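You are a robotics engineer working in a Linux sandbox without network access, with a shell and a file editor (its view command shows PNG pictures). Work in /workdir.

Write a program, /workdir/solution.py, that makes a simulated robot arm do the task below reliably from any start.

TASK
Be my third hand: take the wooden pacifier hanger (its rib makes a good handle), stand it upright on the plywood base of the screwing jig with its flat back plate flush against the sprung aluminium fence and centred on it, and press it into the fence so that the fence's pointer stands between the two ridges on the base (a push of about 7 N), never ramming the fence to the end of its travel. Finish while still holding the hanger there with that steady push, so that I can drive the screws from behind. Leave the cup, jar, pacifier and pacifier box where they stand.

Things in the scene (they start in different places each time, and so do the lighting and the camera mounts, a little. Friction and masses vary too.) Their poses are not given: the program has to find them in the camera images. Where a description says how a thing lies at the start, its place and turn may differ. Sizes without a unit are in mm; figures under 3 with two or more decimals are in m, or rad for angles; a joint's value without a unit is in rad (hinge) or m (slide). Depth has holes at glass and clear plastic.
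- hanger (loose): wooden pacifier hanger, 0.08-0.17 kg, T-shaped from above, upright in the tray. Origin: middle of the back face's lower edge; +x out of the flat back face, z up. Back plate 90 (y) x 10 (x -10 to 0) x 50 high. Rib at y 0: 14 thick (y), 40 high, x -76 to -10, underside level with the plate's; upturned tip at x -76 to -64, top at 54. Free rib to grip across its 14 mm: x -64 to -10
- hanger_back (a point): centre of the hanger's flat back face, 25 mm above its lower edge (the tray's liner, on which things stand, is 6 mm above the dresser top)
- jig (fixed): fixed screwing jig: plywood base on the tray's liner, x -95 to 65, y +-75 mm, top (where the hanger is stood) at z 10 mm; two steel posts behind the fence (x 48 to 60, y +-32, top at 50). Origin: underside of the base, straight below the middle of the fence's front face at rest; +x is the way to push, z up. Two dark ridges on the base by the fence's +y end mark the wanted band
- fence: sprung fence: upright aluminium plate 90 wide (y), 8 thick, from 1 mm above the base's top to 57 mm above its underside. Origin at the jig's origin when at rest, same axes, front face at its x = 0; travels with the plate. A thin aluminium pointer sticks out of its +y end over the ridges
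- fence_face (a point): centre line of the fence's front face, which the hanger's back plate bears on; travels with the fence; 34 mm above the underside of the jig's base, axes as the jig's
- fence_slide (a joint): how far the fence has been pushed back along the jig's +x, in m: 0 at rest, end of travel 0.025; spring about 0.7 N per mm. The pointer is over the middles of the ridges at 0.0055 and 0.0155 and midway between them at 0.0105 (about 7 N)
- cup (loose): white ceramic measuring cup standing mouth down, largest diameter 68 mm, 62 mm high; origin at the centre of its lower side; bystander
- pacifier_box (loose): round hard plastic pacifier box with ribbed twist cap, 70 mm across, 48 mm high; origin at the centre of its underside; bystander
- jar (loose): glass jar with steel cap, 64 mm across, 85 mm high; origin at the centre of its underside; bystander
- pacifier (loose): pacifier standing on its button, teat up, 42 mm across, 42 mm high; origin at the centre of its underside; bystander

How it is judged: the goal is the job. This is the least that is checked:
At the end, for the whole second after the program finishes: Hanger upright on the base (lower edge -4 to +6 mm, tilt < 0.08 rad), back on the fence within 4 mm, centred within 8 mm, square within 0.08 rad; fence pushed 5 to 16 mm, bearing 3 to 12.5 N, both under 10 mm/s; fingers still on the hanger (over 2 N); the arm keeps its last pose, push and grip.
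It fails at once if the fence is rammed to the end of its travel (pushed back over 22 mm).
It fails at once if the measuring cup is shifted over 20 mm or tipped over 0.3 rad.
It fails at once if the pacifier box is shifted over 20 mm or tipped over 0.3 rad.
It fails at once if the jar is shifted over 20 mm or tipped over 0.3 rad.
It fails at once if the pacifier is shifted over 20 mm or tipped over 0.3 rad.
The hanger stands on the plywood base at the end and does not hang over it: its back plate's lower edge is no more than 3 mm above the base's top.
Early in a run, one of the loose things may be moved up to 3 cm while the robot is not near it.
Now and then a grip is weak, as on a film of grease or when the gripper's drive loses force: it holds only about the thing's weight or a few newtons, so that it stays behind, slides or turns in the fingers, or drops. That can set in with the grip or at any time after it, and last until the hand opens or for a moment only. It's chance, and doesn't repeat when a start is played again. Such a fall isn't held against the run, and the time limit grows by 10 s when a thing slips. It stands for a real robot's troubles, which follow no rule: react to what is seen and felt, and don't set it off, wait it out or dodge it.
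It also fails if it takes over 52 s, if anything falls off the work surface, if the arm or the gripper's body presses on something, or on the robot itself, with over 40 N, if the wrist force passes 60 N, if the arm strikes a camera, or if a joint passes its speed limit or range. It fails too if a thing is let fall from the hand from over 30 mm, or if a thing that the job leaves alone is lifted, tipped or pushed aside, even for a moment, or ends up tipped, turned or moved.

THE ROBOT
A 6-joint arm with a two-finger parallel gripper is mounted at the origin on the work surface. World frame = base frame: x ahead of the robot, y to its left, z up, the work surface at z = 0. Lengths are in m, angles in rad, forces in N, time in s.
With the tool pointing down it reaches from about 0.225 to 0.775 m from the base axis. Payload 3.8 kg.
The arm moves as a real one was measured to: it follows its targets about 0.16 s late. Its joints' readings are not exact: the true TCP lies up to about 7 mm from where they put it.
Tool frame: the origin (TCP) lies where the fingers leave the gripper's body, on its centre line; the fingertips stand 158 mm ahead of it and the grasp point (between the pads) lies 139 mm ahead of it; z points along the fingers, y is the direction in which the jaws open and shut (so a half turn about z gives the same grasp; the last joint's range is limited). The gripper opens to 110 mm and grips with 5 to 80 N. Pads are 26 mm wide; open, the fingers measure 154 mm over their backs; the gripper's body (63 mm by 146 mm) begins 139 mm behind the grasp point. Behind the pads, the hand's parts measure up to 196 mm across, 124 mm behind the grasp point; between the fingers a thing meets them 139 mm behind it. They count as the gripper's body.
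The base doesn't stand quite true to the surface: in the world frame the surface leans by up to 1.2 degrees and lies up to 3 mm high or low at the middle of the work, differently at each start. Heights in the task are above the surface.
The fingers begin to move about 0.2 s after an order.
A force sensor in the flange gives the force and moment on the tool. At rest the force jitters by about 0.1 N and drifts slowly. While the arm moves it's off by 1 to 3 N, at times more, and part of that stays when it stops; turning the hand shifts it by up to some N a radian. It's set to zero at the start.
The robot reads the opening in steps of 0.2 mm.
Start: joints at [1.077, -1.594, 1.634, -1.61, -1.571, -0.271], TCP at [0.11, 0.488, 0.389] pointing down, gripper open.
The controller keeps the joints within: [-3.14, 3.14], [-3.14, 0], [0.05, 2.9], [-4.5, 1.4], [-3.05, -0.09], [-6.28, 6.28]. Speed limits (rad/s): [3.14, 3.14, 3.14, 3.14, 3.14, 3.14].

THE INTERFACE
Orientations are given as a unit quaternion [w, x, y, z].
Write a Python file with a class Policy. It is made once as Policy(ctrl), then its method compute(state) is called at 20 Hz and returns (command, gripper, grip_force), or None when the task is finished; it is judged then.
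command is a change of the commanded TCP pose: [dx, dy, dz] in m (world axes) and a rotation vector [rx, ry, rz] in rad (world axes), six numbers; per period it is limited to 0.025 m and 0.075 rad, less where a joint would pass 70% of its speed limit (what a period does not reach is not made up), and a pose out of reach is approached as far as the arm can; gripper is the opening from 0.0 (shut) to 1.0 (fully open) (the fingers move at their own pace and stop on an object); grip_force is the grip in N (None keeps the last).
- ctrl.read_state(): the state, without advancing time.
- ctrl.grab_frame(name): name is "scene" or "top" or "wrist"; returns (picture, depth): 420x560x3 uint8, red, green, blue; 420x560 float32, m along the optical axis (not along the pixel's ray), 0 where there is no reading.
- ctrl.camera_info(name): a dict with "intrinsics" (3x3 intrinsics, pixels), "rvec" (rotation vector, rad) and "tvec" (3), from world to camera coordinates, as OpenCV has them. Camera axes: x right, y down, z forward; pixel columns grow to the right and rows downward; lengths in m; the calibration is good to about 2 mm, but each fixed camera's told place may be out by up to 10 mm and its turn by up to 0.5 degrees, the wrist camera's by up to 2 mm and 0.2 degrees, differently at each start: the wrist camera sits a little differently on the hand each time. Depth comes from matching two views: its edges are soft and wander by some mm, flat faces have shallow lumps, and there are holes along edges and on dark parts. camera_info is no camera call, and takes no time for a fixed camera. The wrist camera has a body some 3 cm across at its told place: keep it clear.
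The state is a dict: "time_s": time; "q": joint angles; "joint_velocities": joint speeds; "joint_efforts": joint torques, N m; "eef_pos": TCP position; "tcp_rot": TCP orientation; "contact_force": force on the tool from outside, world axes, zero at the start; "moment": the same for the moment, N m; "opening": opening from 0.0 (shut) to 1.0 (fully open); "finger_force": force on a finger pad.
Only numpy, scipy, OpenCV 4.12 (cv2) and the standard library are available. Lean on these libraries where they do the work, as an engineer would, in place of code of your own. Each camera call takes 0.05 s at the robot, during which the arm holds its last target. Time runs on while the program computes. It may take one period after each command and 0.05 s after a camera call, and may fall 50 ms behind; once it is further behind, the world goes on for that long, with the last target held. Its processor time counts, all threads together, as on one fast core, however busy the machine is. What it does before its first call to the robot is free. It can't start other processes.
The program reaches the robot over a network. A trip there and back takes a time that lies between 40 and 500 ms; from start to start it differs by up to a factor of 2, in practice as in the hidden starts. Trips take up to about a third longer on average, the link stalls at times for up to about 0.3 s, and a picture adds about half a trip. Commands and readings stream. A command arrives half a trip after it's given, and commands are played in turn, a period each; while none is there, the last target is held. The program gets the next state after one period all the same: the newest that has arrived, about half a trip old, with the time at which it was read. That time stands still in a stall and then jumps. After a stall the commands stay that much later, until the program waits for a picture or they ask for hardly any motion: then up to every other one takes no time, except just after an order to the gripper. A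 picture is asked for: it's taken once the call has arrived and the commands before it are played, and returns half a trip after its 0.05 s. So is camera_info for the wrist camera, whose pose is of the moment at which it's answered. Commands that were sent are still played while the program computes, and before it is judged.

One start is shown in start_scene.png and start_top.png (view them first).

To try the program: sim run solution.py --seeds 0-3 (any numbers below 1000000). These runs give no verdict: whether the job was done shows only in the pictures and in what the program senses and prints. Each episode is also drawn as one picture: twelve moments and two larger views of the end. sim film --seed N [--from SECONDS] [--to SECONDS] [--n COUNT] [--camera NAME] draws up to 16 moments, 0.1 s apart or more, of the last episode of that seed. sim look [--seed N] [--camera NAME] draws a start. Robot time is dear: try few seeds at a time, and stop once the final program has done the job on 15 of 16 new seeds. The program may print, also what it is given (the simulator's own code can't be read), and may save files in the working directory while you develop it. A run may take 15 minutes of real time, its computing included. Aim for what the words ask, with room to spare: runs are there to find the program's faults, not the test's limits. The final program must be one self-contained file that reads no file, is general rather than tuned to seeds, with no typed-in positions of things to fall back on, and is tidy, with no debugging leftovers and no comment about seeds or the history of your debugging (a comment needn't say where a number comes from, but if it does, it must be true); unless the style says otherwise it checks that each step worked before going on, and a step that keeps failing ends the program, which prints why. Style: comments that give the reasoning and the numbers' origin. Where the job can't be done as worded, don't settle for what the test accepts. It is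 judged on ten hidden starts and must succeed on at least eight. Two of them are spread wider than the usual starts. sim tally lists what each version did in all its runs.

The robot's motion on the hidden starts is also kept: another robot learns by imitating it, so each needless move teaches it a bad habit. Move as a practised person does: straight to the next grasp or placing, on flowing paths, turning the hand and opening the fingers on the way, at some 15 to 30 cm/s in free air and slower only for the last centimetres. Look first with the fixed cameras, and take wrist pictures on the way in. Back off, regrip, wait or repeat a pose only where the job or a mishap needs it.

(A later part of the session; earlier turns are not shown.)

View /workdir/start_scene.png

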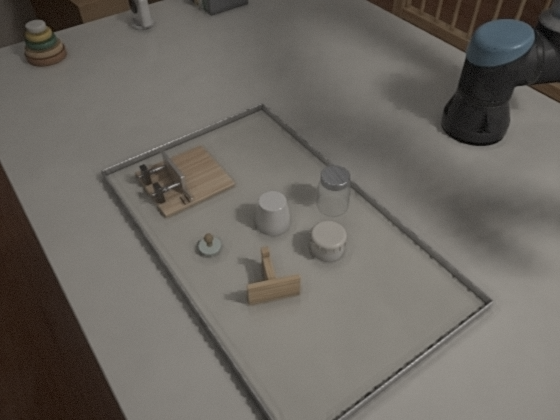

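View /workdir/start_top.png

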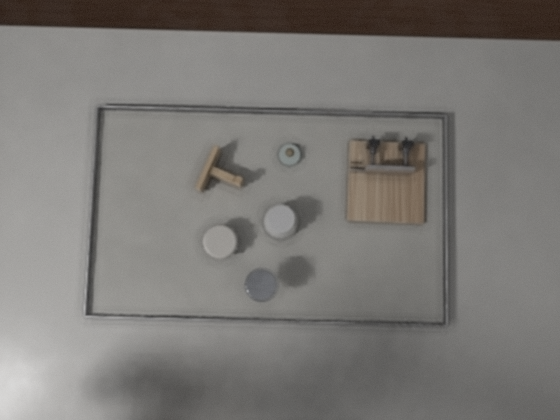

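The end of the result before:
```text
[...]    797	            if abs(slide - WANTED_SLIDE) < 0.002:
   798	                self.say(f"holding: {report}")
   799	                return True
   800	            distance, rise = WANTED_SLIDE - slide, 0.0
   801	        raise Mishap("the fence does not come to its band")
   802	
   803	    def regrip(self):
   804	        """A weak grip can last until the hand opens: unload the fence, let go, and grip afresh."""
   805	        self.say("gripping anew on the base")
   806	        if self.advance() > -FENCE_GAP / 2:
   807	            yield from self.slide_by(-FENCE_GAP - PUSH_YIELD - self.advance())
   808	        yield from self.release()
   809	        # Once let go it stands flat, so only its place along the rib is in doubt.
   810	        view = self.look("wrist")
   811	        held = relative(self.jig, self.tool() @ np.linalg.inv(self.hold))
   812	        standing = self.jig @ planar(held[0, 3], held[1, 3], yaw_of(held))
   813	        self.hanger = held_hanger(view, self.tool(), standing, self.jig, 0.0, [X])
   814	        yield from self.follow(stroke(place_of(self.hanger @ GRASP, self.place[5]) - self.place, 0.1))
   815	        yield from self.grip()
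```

```bash
cd /workdir; sed -n 244,574p solution.py
```

```text
        raised &= ~((x > 0) & (x < BASE_FAR) & (abs(y) < FENCE_HALF_WIDTH + 0.005))
    best, best_share = None, 0.8
    for blob in blobs(raised, 150):
        points = view.points[blob].astype(float)
        flat = local(liner, thin(points, 120))
        _, length, width, _ = rectangle(flat)
        # The T measures 90 by 76 mm, less if the rib is partly hidden. Wooden things beyond the
        # arm's reach are not the hanger.
        if not (0.06 < length < 0.13 and width > 0.022 and np.hypot(*points[0, :2]) < 0.85):
            continue
        # Try every turn, with the points' middle where a whole or a half-hidden T has it (22 or
        # 10 mm from the back), then refine the best.
        support = max(0.0, np.percentile(flat[:, 2], 85) - PLATE_HEIGHT)
        guesses = [planar(*flat[:, :2].mean(axis=0), yaw) @ shift(middle, 0.0, support)
                   for yaw in np.arange(0.0, 2 * np.pi, 0.13) for middle in (0.022, 0.010)]
        misses = hanger_distance(np.array([local(guess, flat) for guess in guesses]))
        guess = liner @ guesses[np.maximum(misses, 0.0).mean(axis=1).argmin()]
        found, share = fit_hanger(points, guess, [X, Y, Z, YAW], noise)
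        if share < 0.9:     # not standing flat, then: it may lean on something
            leaning, leaning_share = fit_hanger(points, found, [X, Y, Z, ROLL, PITCH, YAW], noise)
            if leaning_share > share + 0.1:
                found, share = leaning, leaning_share
        if share > best_share:
            best, best_share = found, share
    return best


def finger_opening(view, hanger):
    """The opening with which the fingers fit between the rib and whatever stands beside it."""
    x, y, z = cv2.split(view.points_in(hanger))
    # Depth smears out from the edges of the fingers and of the hanger, which are all "wood".
    smeared = cv2.dilate((view.wood & (z > 0.02)).astype(np.uint8), np.ones((17, 17), np.uint8)) > 0
    beside = (view.low & ~smeared & (x > -0.05) & (x < -0.012) & (abs(y) > RIB_WIDTH / 2)
              & (z > 0.012) & (z < TALLEST + 0.005))
    if beside.sum() < 50:
        return APPROACH_OPENING
    # The fingers thicken from a point to 22 mm over about 8 cm; 3 mm more are kept free.
    room = np.percentile(abs(y[beside]) - 0.3 * z[beside], 2) - 0.003
    return float(np.clip(2 * room, RIB_WIDTH + 0.008, APPROACH_OPENING))


def held_hanger(view, tool, expected, jig, slide, free):
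    """Pose of the hanger between the fingers, above or on the jig; `free` as in fit_hanger."""
    # The fingers are coloured like wood, so only what sticks out before, beside or beyond their
    # ends counts.
    x, y, z = cv2.split(view.points_in(tool))
    beside = (abs(y) > 0.035) & (z > 0.11) & (x < -0.009)   # the plate's ends, if it has slid back
    clear = (x < -PAD_HALF_WIDTH - 0.001) | beside | (z > TIP_DEPTH + 0.004)
    near = (np.hypot(x, z - GRASP_DEPTH) < 0.07) & (abs(y) < 0.05)
    # Nor do the plywood and its mirror image in the fence.
    x, _, z = cv2.split(view.points_in(jig))
    off_jig = (z > 0.012) & ((x < slide) | (z > FENCE_TOP + 0.002))
    points = view.points[view.valid & view.wood & clear & near & off_jig].astype(float)
    if len(points) > 500:
        found, share = fit_hanger(points, expected, free, WRIST_NOISE)
        if share > 0.7:
            return found
    raise Mishap("the hanger does not show between the fingers")


def find_jig(view):
    """Rough pose of the jig from the overhead camera."""
    for blob in blobs(view.low & view.wood, 1500):
        points = view.points[blob]
        level = np.median(points[:, 2])
        centre, length, width, angle = rectangle(points[abs(points[:, 2] - level) < 0.012])
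        if not (0.13 < width and length < 0.19):            # the base measures 160 by 150 mm
            continue
        # Fence and posts stand on the half towards which the push goes.
        offsets = view.points[view.low & (view.points[..., 2] > level + 0.025)][:, :2] - centre
        offsets = offsets[np.linalg.norm(offsets, axis=1) < BASE_HALF_WIDTH]
        if len(offsets) < 30:
            continue
        yaw = max(angle + np.arange(4) * np.pi / 2,
                  key=lambda a: offsets.mean(axis=0) @ [np.cos(a), np.sin(a)])
        return shift(z=level) @ planar(*centre, yaw) @ shift(-(BASE_NEAR + BASE_FAR) / 2)
    return None


def wood_edge(view, frame, start, end, outward):
    """Find the edge expected from `start` to `end` (in `frame`), where wood gives way to grey in
    the direction `outward`. Returns the points at which it shows, in `frame`."""
    steps = np.arange(-0.005, 0.005, 0.00025)
    line = np.linspace(start, end, 24)
    profiles = view.sample(view.redness, apply(frame, line[:, None] + np.outer(steps, outward)))
    # Grain and shadows give steep slopes too, so go by the level: the edge is where the redness
    # last stands half way between the wood's and that of the grey at the profile's outer end.
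    wood, grey = profiles[:, :12].mean(axis=1), profiles[:, -4:].mean(axis=1)
    last = len(steps) - 1 - (profiles[:, ::-1] > (wood + grey)[:, None] / 2).argmax(axis=1)
    return (line + np.outer(steps[last], outward))[wood - grey > 0.04]


def refine_jig(view, jig):
    """Exact pose of the jig from the base's far and side edges, given it to a few mm."""
    far, side = BASE_FAR, BASE_HALF_WIDTH
    edges = [(wood_edge(view, jig, start, end, outward), np.array(outward), np.dot(start, outward))
             for start, end, outward in (((far, -0.07, 0), (far, 0.07, 0), (1, 0, 0)),
                                         ((-0.01, side, 0), (0.06, side, 0), (0, 1, 0)),
                                         ((-0.01, -side, 0), (0.06, -side, 0), (0, -1, 0)))]
    if min(len(points) for points, _, _ in edges) < 5:
        raise Mishap("the base's edges do not show")

    # All edges show about 1 mm inside the stated size, so that inset is fitted too.
    def misses(values):
        return np.concatenate([local(planar(*values[:3]), points) @ outward - distance + values[3]
                               for points, outward, distance in edges])

    fit = least_squares(misses, np.zeros(4), loss="soft_l1", f_scale=0.0003, gtol=None,
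                        x_scale=[0.001, 0.001, 0.02, 0.001])
    return jig @ planar(*fit.x[:3])


def measure_jig(view, rough):
    """The jig's exact pose and the fence's travel from a wrist picture; `rough` may be 3 cm out."""
    x, y, z = cv2.split(view.points_in(rough))
    on_base = (x > -0.06) & (x < BASE_FAR) & (abs(y) < BASE_HALF_WIDTH) & (abs(z) < 0.025)
    base = fit_plane(view.points[view.low & view.wood & on_base], WRIST_NOISE)
    flat = view.points_in(base)
    # The fence's top is the one grey strip of its size at its height; the posts are 7 mm lower.
    for blob in blobs(view.valid & ~view.wood & (abs(flat[..., 2] - FENCE_TOP) < 0.003), 300):
        centre, length, width, angle = rectangle(flat[blob])
        if abs(length - 2 * FENCE_HALF_WIDTH) < 0.012 and width < 2 * FENCE_THICKNESS:
            break
    else:
        raise Mishap("the fence does not show")
    heading = yaw_of(relative(base, rough))
    yaw = heading + wrap(2 * (angle + np.pi / 2 - heading)) / 2
    fence = base @ planar(*centre, yaw) @ shift(-FENCE_THICKNESS / 2)
    # The fence may be pushed back, so it is the base's far edge that places the jig along x.
    x, y, z = cv2.split(view.points_in(fence))
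    far = np.percentile(x[view.wood & (abs(z) < 0.003) & (abs(y) < 0.07) & (x > 0.02) & (x < 0.08)], 99)
    jig = refine_jig(view, fence @ shift(far - BASE_FAR))
    front = relative(jig, fence)[0, 3]
    edge = wood_edge(view, jig, (front, -0.04, FENCE_TOP), (front, 0.04, FENCE_TOP), (1, 0, 0))
    return jig, np.median(edge[:, 0]) if len(edge) > 8 else front


class Skyline:
    """How high things stand above the liner, from an overhead picture."""

    def __init__(self, view, liner):
        height = cv2.medianBlur(np.where(view.low, view.points_in(liner)[..., 2], 0), 5)
        tall = view.low & (height > PLATE_HEIGHT)
        self.heights = np.minimum(height[tall][::3], TALLEST)
        self.tree = KDTree(view.points[tall][::3, :2])

    def along(self, path):
        """For each point of a path, the highest thing that a hanger carried there could meet.
        It is never less than 50 mm: the pacifier's clear teat does not show in depth."""
        return np.array([self.heights[near].max(initial=0.050)
                         for near in self.tree.query_ball_point(path[:, :2], SWEEP_RADIUS)])


# ---- Paths -------------------------------------------------------------------------------------
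# Paths are made of "places" of the hand: the grasp point's x, y, z, the hand's lean about x and y,
# and its yaw, counted on through whole turns. Moves in these simply add up, so strokes that
# overlap in time give one flowing path with rounded corners.
def tool_at(place):
    rotation = turn([place[3], place[4], 0.0]) @ turn([0.0, 0.0, place[5]]) @ POINT_DOWN
    return pose(rotation, place[:3] - GRASP_DEPTH * rotation[:, 2])


def place_of(tool, near_yaw):
    tilt = lean(-tool[:3, 2])
    yaw = yaw_of(turn(-tilt) @ tool[:3, :3] @ POINT_DOWN)
    return np.r_[tool[:3, 3] + GRASP_DEPTH * tool[:3, 2], tilt[:2], near_yaw + wrap(yaw - near_yaw)]


def stroke(move, speed=SPEED, turn_rate=TURN_RATE, ramp=RAMP):
    """One row per period: the steps of a straight move that starts and ends softly."""
    cruise = max(np.linalg.norm(move[:3]) / speed, np.linalg.norm(move[3:]) / turn_rate, 0.02)
    ramp = min(ramp, np.sqrt(cruise * ramp))    # a short move does not get up to speed
    count = int(np.ceil((max(cruise, ramp) + ramp) / PERIOD))
    times = (np.arange(count) + 0.5) * PERIOD
    weights = np.sin(np.pi / 2 * np.minimum(np.minimum(times, times[::-1]) / ramp, 1.0)) ** 2
    return np.outer(weights / weights.sum(), move)


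def blend(first, second, overlap):
    """Join two lists of steps so that the second starts `overlap` periods before the first ends."""
    start = max(0, len(first) - overlap)
    steps = np.zeros((max(len(first), start + len(second)), 6))
    steps[:len(first)] += first
    steps[start:start + len(second)] += second
    return steps


def upward(distance):
    return np.array([0.0, 0.0, distance, 0.0, 0.0, 0.0])


def bearing(point):
    return np.arctan2(point[1], point[0])


# ---- The job -----------------------------------------------------------------------------------
class Policy:
    """Each step of the job is a generator that yields one pose change per period."""

    def __init__(self, ctrl):
        self.ctrl = ctrl
        self.state = ctrl.read_state()
        # The arm is at rest now. Knowing the mount saves a network trip with each wrist picture.
        info = ctrl.camera_info("wrist")
        self.wrist_intrinsics = info["intrinsics"]
        self.mount = relative(self.tool(), self.camera_pose(info))
        self.place = place_of(self.tool(), 0.0)     # where the hand is commanded to be
        self.home = self.place.copy()
        self.opening = FULL_OPENING
        self.hold = GRASP           # the tool in the hanger's frame, as last known
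        self.weak = False           # whether the present grip has been found wanting
        self.hanger = self.jig = self.liner = self.skyline = self.tare = None
        self.steps = self.job()

    def compute(self, state):
        self.state = state
        command = next(self.steps, None)
        return None if command is None else (command, self.opening / FULL_OPENING, GRIP_FORCE)

    def say(self, text):
        print(f"{self.state['time_s']:5.1f} s: {text}")

    def job(self):
        try:
            self.survey()
            for attempt in range(TRIES):
                try:
                    if not self.holding():
                        if attempt > 0:
                            yield from self.search()
                        yield from self.pick()
                        yield from self.carry()
                    yield from self.seat()
                    return
                except Mishap as mishap:
                    self.say(mishap)
            raise GiveUp(f"the job has gone wrong {TRIES} times")
        except GiveUp as reason:
            self.say(f"giving up: {reason}")

    # -- Senses --
    @staticmethod
    def camera_pose(info):
        return np.linalg.inv(pose(turn(np.ravel(info["rvec"])), np.ravel(info["tvec"])))

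    def tool(self):
        rotation = Rotation.from_quat(self.state["tcp_rot"], scalar_first=True)
        return pose(rotation.as_matrix(), self.state["eef_pos"])

    def force(self):
        return np.array(self.state["contact_force"])

    def gap(self):
        return self.state["opening"] * FULL_OPENING

    def holding(self):
        """The soft pads read 12 mm on the 14 mm rib."""
        return self.opening == 0.0 and abs(self.gap() - RIB_WIDTH) < 0.006

    def feel_grip(self):
        if not self.holding():
            raise Mishap("the hanger has left the fingers")
        if self.state["finger_force"] < GRIP_FORCE / 2 and not self.weak:
            self.weak = True
            self.say("the grip has lost force")

    def look(self, name):
        frame = self.ctrl.grab_frame(name)
        self.state = self.ctrl.read_state()
        if name == "wrist":
            return View(frame, self.wrist_intrinsics, self.tool() @ self.mount, WRIST_WOOD)
        info = self.ctrl.camera_info(name)
        return View(frame, info["intrinsics"], self.camera_pose(info), FIXED_WOOD)

    # -- Motion --
    def step(self, move):
        before = tool_at(self.place)
        self.place = self.place + move
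        after = tool_at(self.place)
        return np.r_[after[:3, 3] - before[:3, 3],
                     Rotation.from_matrix(after[:3, :3] @ before[:3, :3].T).as_rotvec()]

    def follow(self, steps, stop=lambda: False):
        """Play a list of steps, until `stop()` or until the hanger is lost."""
        for move in steps:
            if self.opening == 0.0:
                try:
                    self.feel_grip()
                except Mishap:
                    self.opening = APPROACH_OPENING     # shut fingers could come down on the rib
                    yield from self.halt(move)
                    raise
            if stop():
                yield from self.halt(move)
                return
            yield self.step(move)

    def halt(self, move):
        """Break off a move: brake softly sideways, but take back at once the part of a descent
        that the lagging arm has not yet made."""
        for share in (0.7, 0.4, 0.1):
            owed = place_of(self.tool(), 0.0)[2] - self.place[2]
            brake = share * move
            brake[2] = np.clip(owed, 0.0, 0.02) if move[2] < 0 else brake[2]
            yield self.step(brake)

    def wait(self, done, longest):
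        for _ in range(round(longest / PERIOD)):
            if done():
                return True
            yield np.zeros(6)
        return done()

    def settle(self, joint_speed=0.06):
        """Let the lagging arm catch up, so that a picture or a force belongs to a known pose."""
        def arrived():
            return (np.linalg.norm(self.tool()[:3, 3] - tool_at(self.place)[:3, 3]) < 0.003
                    and np.abs(self.state["joint_velocities"]).max() < joint_speed)

        yield from self.wait(lambda: False, 0.15)   # before the lag is over, a short move is not seen
        if not (yield from self.wait(arrived, 1.2)):
            # The controller has clipped a command, and does not make that up.
            self.place = place_of(self.tool(), self.place[5])

    def last_joint_allows(self, place):
        """With the hand pointing down, the last joint turns with the bearing and against the yaw.
        Half a radian is kept in hand, since that rule leaves out the wrist's sideways offset."""
        now = place_of(self.tool(), self.place[5])
        angle = self.state["q"][5] + bearing(place) - bearing(now) - (place[5] - now[5])
        return abs(angle) < 2 * np.pi - 0.5
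```

```bash
cd /workdir; python3 - <<'E'
import sys;sys.path.insert(0,'/workdir/dev');from ed import Ed
with Ed() as r:
    r("def find_hanger(view, liner, noise, jig=None):","def find_hanger(view, liner, noise, jig):")
    r('''    if jig is not None:     # the fence and its rods mirror the plywood
        x, y, _ = cv2.split(view.points_in(jig))
        raised &= ~((x > 0) & (x < BASE_FAR) & (abs(y) < FENCE_HALF_WIDTH + 0.005))
''','''    # The fence and its rods mirror the plywood, so they are left out.
    x, y, _ = cv2.split(view.points_in(jig))
    raised &= ~((x > 0) & (x < BASE_FAR) & (abs(y) < FENCE_HALF_WIDTH + 0.005))
''')
    r('''    smeared = cv2.dilate((view.wood & (z > 0.02)).astype(np.uint8), np.ones((17, 17), np.uint8)) > 0
''','''    smeared = cv2.dilate(np.uint8(view.wood & (z > 0.02)), np.ones((17, 17), np.uint8)) > 0
''')
    r("Rough pose of the jig from the overhead camera.","Rough pose of the jig from a fixed camera, or None.")
    r("from an overhead picture.\"\"\"","from a fixed camera's picture.\"\"\"")
    r('''    far = np.percentile(x[view.wood & (abs(z) < 0.003) & (abs(y) < 0.07) & (x > 0.02) & (x < 0.08)], 99)
    jig = refine_jig(view, fence @ shift(far - BASE_FAR))
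''','''    behind = x[view.low & view.wood & (abs(z) < 0.003) & (abs(y) < 0.07) & (x > 0.02) & (x < 0.08)]
    if len(behind) < 300:
        raise Mishap("the base does not show behind the fence")
    jig = refine_jig(view, fence @ shift(np.percentile(behind, 99) - BASE_FAR))
''')
    r("except GiveUp as reason:","except (GiveUp, Mishap) as reason:")
    r("self.hanger = self.jig = self.liner = self.skyline = self.tare = None","self.tare = None            # the force reading with the hanger held free above the jig\n        self.hanger = self.jig = self.liner = self.skyline = None")
    r("The soft pads read 12 mm on the 14 mm rib.","The pads are soft: on the 14 mm rib the opening reads 12 to 13 mm.")
    r("        yield from self.wait(lambda: False, 0.15)   # before the lag is over, a short move is not seen\n",
      "        yield from self.wait(lambda: False, 0.15)   # a short move only shows after the lag\n")
    r('''        for _ in range(3):
            self.opening, self.weak = 0.0, False
            yield from self.wait(lambda: self.gap() < RIB_WIDTH and self.state["finger_force"] > GRIP_FORCE / 2, 1.2)
''','''        for _ in range(3):
            self.opening, self.weak = 0.0, False
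            yield from self.wait(lambda: self.gap() < RIB_WIDTH and self.firm(), 1.0)
''')
    r('''            if self.state["finger_force"] > GRIP_FORCE / 2:''','''            if self.firm():''')
    r('''        if self.state["finger_force"] < GRIP_FORCE / 2 and not self.weak:''','''        if not self.firm() and not self.weak:''')
    r('''    def feel_grip(self):''','''    def firm(self):
        return self.state["finger_force"] > 0.7 * GRIP_FORCE

    def feel_grip(self):''')
    r('''        goal = place_of(self.jig @ shift(-gap) @ self.hold, self.place[5])
        descent = upward(goal[2] - self.place[2])
        # Line up during the first third of the way down, before the fence's top is passed. The
        # sensor is up to 3 N out on the move, so only a clearly greater force stops the descent.
        yield from self.follow(blend(stroke(goal - descent - self.place), stroke(descent, speed), 7),
                               stop=lambda: self.load() > 8.0 and self.place[2] > goal[2] + 0.001)
''','''        goal = place_of(self.jig @ shift(-gap) @ self.hold, self.place[5])
        if np.linalg.norm(goal[3:5]) > 0.7:     # leaning further, the fingers could meet the fence
            raise GiveUp("the hanger has turned too far in the fingers to be stood upright")
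        # Line up early in the descent, about by the time the fence's top is passed. The sensor
        # is up to 3 N out on the move, so only a clearly greater force stops the descent.
        descent = upward(goal[2] - self.place[2])
        steps = blend(stroke(goal - descent - self.place), stroke(descent, speed), 7)
        yield from self.follow(steps, lambda: self.load() > 8.0 and self.place[2] > goal[2] + 0.001)
''')
    r('''    def load(self):
''','''    def load(self):
        """The force with which the jig bears the hanger up."""
''')
    r('''    def push(self):
''','''    def push(self):
        """The force with which spring and friction hold the hanger back."""
''')
    a=r.s.index('            report = (');b=r.s.index('                self.say(f"badly')
    r.s=r.s[:a]+'''            report = (f"fence at {slide * 1000:.1f} mm, push {push:.1f} N with friction,"
                      f" {self.load():.1f} N on the base; hanger {(slide - x) * 1000:.1f} mm off"
                      f" the fence, {y * 1000:.1f} mm off centre, {z * 1000:.1f} mm above the base,"
                      f" turned {yaw_of(seated):.3f} and tilted {tilt_of(seated):.3f} rad")
            # The pose is held to about half of the task's limits. The force includes friction and
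            # the sensor's drift, so it only confirms the picture.
            if not (abs(slide - x) < 0.0025 and abs(y) < 0.004 and abs(z) < 0.002
                    and abs(yaw_of(seated)) < 0.04 and tilt_of(seated) < 0.04
                    and 2.0 < push < MOST_PUSH + 2.0):
'''+r.s[b:]
    r("were measured at up to 12 N","were measured at 9 to 13 N")
    r("STIFFNESS = 10000.0         # of arm and fingers against the base: the stiffest that was measured","STIFFNESS = 10000.0         # of arm and fingers against the base, measured at roughly 5 to 10 N/mm")
E
awk 'length>100{print FILENAME": "FNR}' solution.py; sim run dev/run.py --seeds 100-115 | grep -v -e drawn
```

```text
solution.py: 827
seed 100: ran (12.1 s, 0.06 s of it while the program computed)
  peaks (forces smoothed over 0.04 s; joint_speed as a share of its limit): {'wrist_N': 10.77, 'joint_speed': 0.24}
  printed:
     10.8 s: holding: fence at 10.5 mm, push 10.2 N with friction, 6.8 N on the base; hanger 0.5 mm off the fence, 0.8 mm off centre, 0.0 mm above the base, turned 0.001 and tilted 0.003 rad
    r_642_117 load None
seed 101: ran (10.81 s, 0.06 s of it while the program computed)
  peaks (forces smoothed over 0.04 s; joint_speed as a share of its limit): {'wrist_N': 10.71, 'joint_speed': 0.23}
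  printed:
      9.5 s: holding: fence at 10.1 mm, push 10.5 N with friction, 4.8 N on the base; hanger 0.0 mm off the fence, -0.2 mm off centre, 0.1 mm above the base, turned -0.000 and tilted 0.003 rad
    r_556_-93 load None
seed 102: ran (11.82 s, 0.06 s of it while the program computed)
  peaks (forces smoothed over 0.04 s; joint_speed as a share of its limit): {'wrist_N': 11.85, 'joint_speed': 0.24}
  printed:
     10.5 s: holding: fence at 10.8 mm, push 10.5 N with friction, 7.0 N on the base; hanger 0.4 mm off the fence, 0.5 mm off centre, 0.2 mm above the base, turned 0.001 and tilted 0.001 rad
    r_671_166 load None
seed 103: ran (12.14 s, 0.06 s of it while the program computed)
  peaks (forces smoothed over 0.04 s; joint_speed as a share of its limit): {'wrist_N': 9.7, 'joint_speed': 0.38}
  printed:
     10.8 s: holding: fence at 10.4 mm, push 10.3 N with friction, 3.8 N on the base; hanger 0.6 mm off the fence, -0.3 mm off centre, -0.1 mm above the base, turned -0.003 and tilted 0.003 rad
    r_524_-173 load None
seed 104: ran (12.75 s)
  peaks (forces smoothed over 0.04 s; joint_speed as a share of its limit): {'wrist_N': 10.68, 'joint_speed': 0.41}
  printed:
     11.4 s: holding: fence at 10.6 mm, push 10.5 N with friction, 5.1 N on the base; hanger 0.5 mm off the fence, -0.0 mm off centre, 0.3 mm above the base, turned -0.002 and tilted 0.002 rad
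    r_606_217 load None
seed 105: ran (12.42 s, 0.06 s of it while the program computed)
  peaks (forces smoothed over 0.04 s; joint_speed as a share of its limit): {'wrist_N': 10.94, 'joint_speed': 0.24}
  printed:
     11.1 s: holding: fence at 10.4 mm, push 9.7 N with friction, 6.3 N on the base; hanger 0.2 mm off the fence, 0.4 mm off centre, 0.1 mm above the base, turned -0.001 and tilted 0.002 rad
    r_657_174 load None
seed 106: ran (12.91 s)
  peaks (forces smoothed over 0.04 s; joint_speed as a share of its limit): {'wrist_N': 9.89, 'joint_speed': 0.49}
  printed:
     11.6 s: holding: fence at 10.6 mm, push 9.7 N with friction, 4.8 N on the base; hanger 0.6 mm off the fence, 0.1 mm off centre, -0.1 mm above the base, turned 0.002 and tilted 0.002 rad
    r_650_-179 load None
seed 107: ran (13.33 s, 0.12 s of it while the program computed)
  peaks (forces smoothed over 0.04 s; joint_speed as a share of its limit): {'wrist_N': 11.12, 'joint_speed': 0.54}
  printed:
     11.9 s: holding: fence at 10.8 mm, push 10.1 N with friction, 7.1 N on the base; hanger 0.3 mm off the fence, 0.3 mm off centre, -0.0 mm above the base, turned -0.001 and tilted 0.004 rad
    r_665_204 load None
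seed 108: ran (12.72 s, 0.05 s of it while the program computed)
  peaks (forces smoothed over 0.04 s; joint_speed as a share of its limit): {'wrist_N': 12.01, 'joint_speed': 0.45}
  printed:
     11.4 s: holding: fence at 10.5 mm, push 11.0 N with friction, 7.4 N on the base; hanger 0.2 mm off the fence, 0.1 mm off centre, 0.1 mm above the base, turned -0.001 and tilted 0.001 rad
    r_667_133 load None
seed 109: ran (11.78 s)
  peaks (forces smoothed over 0.04 s; joint_speed as a share of its limit): {'wrist_N': 11.38, 'joint_speed': 0.2}
  printed:
     10.4 s: holding: fence at 11.4 mm, push 9.7 N with friction, 4.7 N on the base; hanger 0.5 mm off the fence, -0.5 mm off centre, 0.2 mm above the base, turned -0.001 and tilted 0.001 rad
    r_543_-248 load None
seed 110: ran (12.98 s, 0.16 s of it while the program computed)
  peaks (forces smoothed over 0.04 s; joint_speed as a share of its limit): {'wrist_N': 10.53, 'joint_speed': 0.31}
  printed:
     11.6 s: holding: fence at 10.7 mm, push 10.2 N with friction, 5.4 N on the base; hanger 0.4 mm off the fence, -0.1 mm off centre, 0.1 mm above the base, turned -0.002 and tilted 0.002 rad
    r_620_-194 load None
seed 111: ran (12.69 s, 0.07 s of it while the program computed)
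  peaks (forces smoothed over 0.04 s; joint_speed as a share of its limit): {'wrist_N': 10.2, 'joint_speed': 0.26}
  printed:
     11.4 s: holding: fence at 10.4 mm, push 9.4 N with friction, 5.4 N on the base; hanger 0.0 mm off the fence, 0.5 mm off centre, -0.1 mm above the base, turned -0.001 and tilted 0.002 rad
    r_670_218 load None
seed 112: ran (13.99 s)
  peaks (forces smoothed over 0.04 s; joint_speed as a share of its limit): {'wrist_N': 10.02, 'joint_speed': 0.5}
  printed:
     12.7 s: holding: fence at 10.2 mm, push 10.0 N with friction, 5.3 N on the base; hanger 0.5 mm off the fence, -0.0 mm off centre, -0.2 mm above the base, turned -0.001 and tilted 0.004 rad
    r_615_169 load None
seed 113: ran (12.27 s)
  peaks (forces smoothed over 0.04 s; joint_speed as a share of its limit): {'wrist_N': 10.74, 'joint_speed': 0.24}
  printed:
     10.9 s: holding: fence at 10.4 mm, push 9.7 N with friction, 6.1 N on the base; hanger 0.4 mm off the fence, 0.4 mm off centre, 0.2 mm above the base, turned 0.002 and tilted 0.002 rad
    r_635_213 load None
seed 114: ran (13.52 s, 0.06 s of it while the program computed)
  peaks (forces smoothed over 0.04 s; joint_speed as a share of its limit): {'wrist_N': 9.74, 'joint_speed': 0.51}
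  printed:
     12.2 s: holding: fence at 11.1 mm, push 10.0 N with friction, 4.5 N on the base; hanger 0.3 mm off the fence, 0.1 mm off centre, -0.3 mm above the base, turned -0.002 and tilted 0.003 rad
    r_568_-216 load None
seed 115: ran (11.66 s)
  peaks (forces smoothed over 0.04 s; joint_speed as a share of its limit): {'wrist_N': 9.68, 'joint_speed': 0.2}
  printed:
     10.3 s: holding: fence at 10.8 mm, push 9.4 N with friction, 4.0 N on the base; hanger 0.6 mm off the fence, -0.0 mm off centre, -0.1 mm above the base, turned -0.002 and tilted 0.002 rad
    r_539_-118 load None
16 run
```

```bash
cd /workdir; python3 - <<'E'
import cv2,glob,numpy as np,os
A=[];B=[]
for s in range(100,116):
    im=cv2.imread(max(glob.glob(f'pics/film_*_{s}.png'),key=os.path.getmtime))
    w=cv2.resize(im[675+60:675+330,60:460],None,fx=1.25,fy=1.25);cv2.putText(w,str(s),(5,18),0,.6,(0,0,255),2);A.append(w)
    a=im[40:225,40:290];b=im[490:675,940:1190];B.append(cv2.resize(np.hstack([a,b]),None,fx=1.1,fy=1.1))
g=lambda L:np.vstack([np.hstack(L[i:i+4]) for i in range(0,16,4)])
cv2.imwrite('pics/a.png',g(A));cv2.imwrite('pics/b.png',np.clip(g(B)*1.4,0,255).astype('u1'))
E
sed -n 827p solution.py; python3 dev/lg.py r_665_204 4
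```

View /workdir/pics/a.png

View /workdir/pics/b.png

```text
        yield from self.follow(stroke(place_of(self.hanger @ GRASP, self.place[5]) - self.place, 0.1))
0.04 pick/follow                        [110.5 487.6 249.9] yaw 1.35 v 0.00 dz 0.0 [ 0.1  0.  -0.2] op 110.0 ff 0.0
0.46 pick/follow                        [117.4 477.3 248.3] yaw 1.37 v 0.12 dz 1.6 [-0.2 -0.2  0. ] op 110.0 ff 0.0
0.66 pick/follow                        [141.1 441.8 242.9] yaw 1.43 v 0.26 dz 6.1 [-0.6  1.3 -0.1] op 110.0 ff 0.0
0.86 pick/follow                        [171.6 396.1 236. ] yaw 1.50 v 0.28 dz 9.1 [1.4 1.8 0.7] op 110.0 ff 0.0
1.06 pick/follow                        [202.1 350.4 229. ] yaw 1.58 v 0.28 dz 9.8 [-0.1  2.  -0.7] op 110.0 ff 0.0
1.26 pick/follow                        [232.6 304.6 222.1] yaw 1.66 v 0.28 dz 9.9 [ 1.6  2.5 -1.5] op 110.0 ff 0.0
1.46 pick/follow                        [263.2 258.9 215.1] yaw 1.74 v 0.28 dz 9.8 [1.6 1.7 0. ] op 110.0 ff 0.0
1.66 pick/follow                        [293.7 213.2 208.1] yaw 1.81 v 0.28 dz 9.7 [ 2.2  3.2 -0.6] op 110.0 ff 0.0
1.86 pick/follow                        [324.2 167.4 201.2] yaw 1.89 v 0.28 dz 9.7 [2.3 1.6 1.8] op 110.0 ff 0.0
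2.06 pick/follow                        [354.8 121.7 194.2] yaw 1.97 v 0.28 dz 9.7 [1.9 1.3 1. ] op 110.0 ff 0.0
2.25 pick/follow                        [385.3  75.9 187.2] yaw 2.05 v 0.28 dz 10.0 [-0.9  4.4  2. ] op 110.0 ff 0.0
2.46 pick/follow                        [415.9  30.2 180.3] yaw 2.13 v 0.28 dz 9.8 [2.  2.8 0.2] op 110.0 ff 0.0
2.66 pick/follow                        [446.4 -15.6 173.3] yaw 2.20 v 0.28 dz 9.8 [1.1 3.  1.2] op 110.0 ff 0.0
2.85 pick/follow                        [476.9 -61.3 166.3] yaw 2.28 v 0.28 dz 10.2 [3.6 1.7 1.3] op 110.0 ff 0.0
3.06 pick/follow                        [ 507.5 -107.1  159.4] yaw 2.36 v 0.28 dz 10.0 [1.6 4.5 1.2] op 110.0 ff 0.0
3.08 pick/follow                        [ 538.  -152.8  152.4] yaw 2.44 v 0.28 dz 16.4 [3.9 4.1 0.6] op 110.0 ff 0.0
3.46 pick/follow                        [ 568.5 -198.6  145.4] yaw 2.51 v 0.28 dz 15.2 [ 0.3  6.5 -0. ] op 110.0 ff 0.0
3.66 pick/follow                        [ 597.5 -242.   138.8] yaw 2.59 v 0.24 dz 16.6 [ 1.9  5.6 -1. ] op 110.0 ff 0.0
3.86 pick/follow                        [ 612.8 -264.8  135.4] yaw 2.63 v 0.08 dz 13.2 [0.1 4.8 2.1] op 110.0 ff 0.0
4.06 pick/settle/wait                   [ 614.4 -267.2  135. ] yaw 2.63 v 0.00 dz 6.7 [1.4 4.3 0. ] op 110.0 ff 0.0
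4.26 pick/settle/wait                   [ 614.4 -267.2  135. ] yaw 2.63 v 0.00 dz 1.6 [3.5 4.3 0.6] op 110.0 ff 0.0
4.46 pick/follow                        [ 614.2 -267.2  135. ] yaw 2.63 v 0.00 dz 0.0 [2.  4.8 0.5] op 110.0 ff 0.0
4.83 pick/follow                        [ 598.  -269.2  131.9] yaw 2.63 v 0.13 dz 3.1 [1.5 5.2 0.1] op 110.0 ff 0.0
5.02 pick/follow                        [ 579.  -269.9  104.7] yaw 2.64 v 0.20 dz 29.1 [3.1 5.1 0.9] op 77.8 ff 0.0
5.22 pick/follow                        [ 573.7 -267.5   61.4] yaw 2.64 v 0.21 dz 54.6 [1.8 5.2 2.3] op 38.7 ff 0.0
5.42 pick/follow                        [ 570.5 -266.    34.3] yaw 2.64 v 0.08 dz 43.2 [ 3.2  5.2 -0. ] op 38.0 ff 0.0
5.62 pick/grip/wait                     [ 570.1 -265.8   31.3] yaw 2.64 v 0.00 dz 12.2 [ 0.5  4.5 -1.6] op 38.0 ff 0.0
5.83 pick/grip/wait                     [ 570.1 -265.8   31.3] yaw 2.64 v 0.00 dz 1.2 [ 1.8  4.8 -0. ] op 38.0 ff 0.0
6.03 carry/follow                       [ 570.1 -265.8   31.4] yaw 2.64 v 0.00 dz -0.0 [2.  5.2 1.2] op 13.0 ff 18.0
6.22 carry/follow                       [ 570.1 -265.8   44.7] yaw 2.64 v 0.12 dz -13.3 [ 2.3  5.1 -0.1] op 13.0 ff 18.0
6.42 carry/follow                       [ 570.1 -265.7   86.4] yaw 2.64 v 0.24 dz -48.1 [ 1.9  5.1 -2.4] op 13.0 ff 18.0
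6.62 carry/follow                       [ 571.1 -254.9  128.1] yaw 2.58 v 0.19 dz -58.2 [ 3.4  5.5 -2.8] op 13.0 ff 18.0
6.83 carry/follow                       [ 574.4 -217.2  141.3] yaw 2.38 v 0.23 dz -28.4 [ 1.6  3.9 -0.1] op 13.0 ff 18.0
7.02 carry/follow                       [ 578.7 -168.8  141.3] yaw 2.12 v 0.24 dz -4.9 [ 0.5  2.9 -1. ] op 13.0 ff 18.0
7.22 carry/follow                       [ 583.1 -120.3  141.2] yaw 1.86 v 0.24 dz -0.4 [ 2.7  3.9 -2.6] op 13.0 ff 18.0
7.42 carry/follow                       [587.4 -71.8 141.1] yaw 1.60 v 0.24 dz -0.1 [ 1.3  0.3 -2.1] op 13.0 ff 18.0
7.62 carry/follow                       [591.7 -23.3 141. ] yaw 1.34 v 0.24 dz -0.0 [ 2.   2.2 -1. ] op 13.0 ff 18.0
7.83 carry/follow                       [596.   25.2 140.9] yaw 1.08 v 0.24 dz -0.0 [ 1.3 -2.4 -1. ] op 13.0 ff 18.0
8.03 carry/follow                       [600.4  73.7 140.8] yaw 0.82 v 0.24 dz -0.0 [ 0.7 -0.7 -1.7] op 13.0 ff 18.0
8.22 carry/follow                       [604.7 122.2 135.3] yaw 0.56 v 0.25 dz 5.4 [-0.  -2.5 -2. ] op 13.0 ff 18.0
8.43 carry/follow                       [608.8 168.2 114.4] yaw 0.31 v 0.22 dz 23.8 [-1.7 -2.4 -0.2] op 13.0 ff 18.0
8.62 carry/follow                       [610.9 192.4 112.6] yaw 0.18 v 0.07 dz 8.8 [-2.7  0.2 -2.8] op 13.0 ff 18.0
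8.82 seat/settle/wait                   [611.2 194.9 112.6] yaw 0.17 v 0.00 dz 0.7 [-3.1  1.2 -1.5] op 13.0 ff 18.0
9.03 seat/settle/wait                   [611.2 194.9 112.6] yaw 0.17 v 0.00 dz -0.2 [-3.2 -0.3 -1.4] op 13.0 ff 18.0
9.07 seat/set_down/follow               [611.3 195.  112.6] yaw 0.17 v 0.00 dz -0.2 [-3.4  0.2 -1.3] op 13.0 ff 18.0
9.38 seat/set_down/follow               [620.5 199.9 111. ] yaw 0.16 v 0.10 dz 1.3 [-3.5 -0.  -1.5] op 13.0 ff 18.0
9.58 seat/set_down/follow               [629.8 204.8  96.1] yaw 0.16 v 0.11 dz 15.6 [-4.5 -1.2 -1.8] op 13.0 ff 18.0
9.78 seat/set_down/follow               [629.8 204.8  67.8] yaw 0.16 v 0.15 dz 34.3 [-3.6 -0.2 -0.8] op 13.0 ff 18.0
9.98 seat/set_down/follow               [629.8 204.8  44.5] yaw 0.16 v 0.09 dz 33.8 [-3.   0.1 -0.8] op 13.0 ff 18.0
10.18 seat/set_down/follow               [629.8 204.8  37.8] yaw 0.16 v 0.01 dz 14.7 [-2.5  0.1 -2.7] op 13.0 ff 18.0
10.28 seat/set_down/settle/wait          [629.8 204.8  37.8] yaw 0.16 v 0.00 dz 6.4 [-4.2 -0.2 -1.8] op 13.0 ff 18.0
10.38 seat/set_down/settle/wait          [629.8 204.8  37.8] yaw 0.16 v 0.00 dz 2.0 [-3.6 -0.1 -1.6] op 13.0 ff 18.0
10.58 seat/press/slide_by/follow         [629.8 204.8  37.8] yaw 0.16 v 0.00 dz 0.2 [-4.7 -0.5  2.3] op 13.0 ff 18.0
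10.78 seat/press/slide_by/follow         [632.5 205.3  37.8] yaw 0.16 v 0.02 dz 0.1 [-4.9 -0.6  3. ] op 13.0 ff 18.0
10.98 seat/press/slide_by/follow         [638.  206.1  37.9] yaw 0.16 v 0.03 dz 0.1 [-4.5 -0.1  2.4] op 13.0 ff 18.0
11.18 seat/press/slide_by/follow         [643.5 207.   38. ] yaw 0.16 v 0.03 dz -0.0 [-5.6 -0.5  1.8] op 13.0 ff 18.0
11.38 seat/press/slide_by/follow         [647.4 207.6  38. ] yaw 0.16 v 0.01 dz -0.1 [-8.8 -1.2  3.6] op 13.0 ff 18.0
11.53 seat/press/slide_by/settle/wait    [647.6 207.6  38. ] yaw 0.16 v 0.00 dz -0.2 [-11.7  -2.1   5.6] op 13.0 ff 18.0
11.58 seat/press/slide_by/settle/wait    [647.6 207.6  38. ] yaw 0.16 v 0.00 dz -0.2 [-11.8  -2.5   5.3] op 13.0 ff 18.0
11.78                                    [647.6 207.6  38. ] yaw 0.16 v 0.00 dz -0.2 [-13.1  -1.9   5.8] op 13.0 ff 18.0
```

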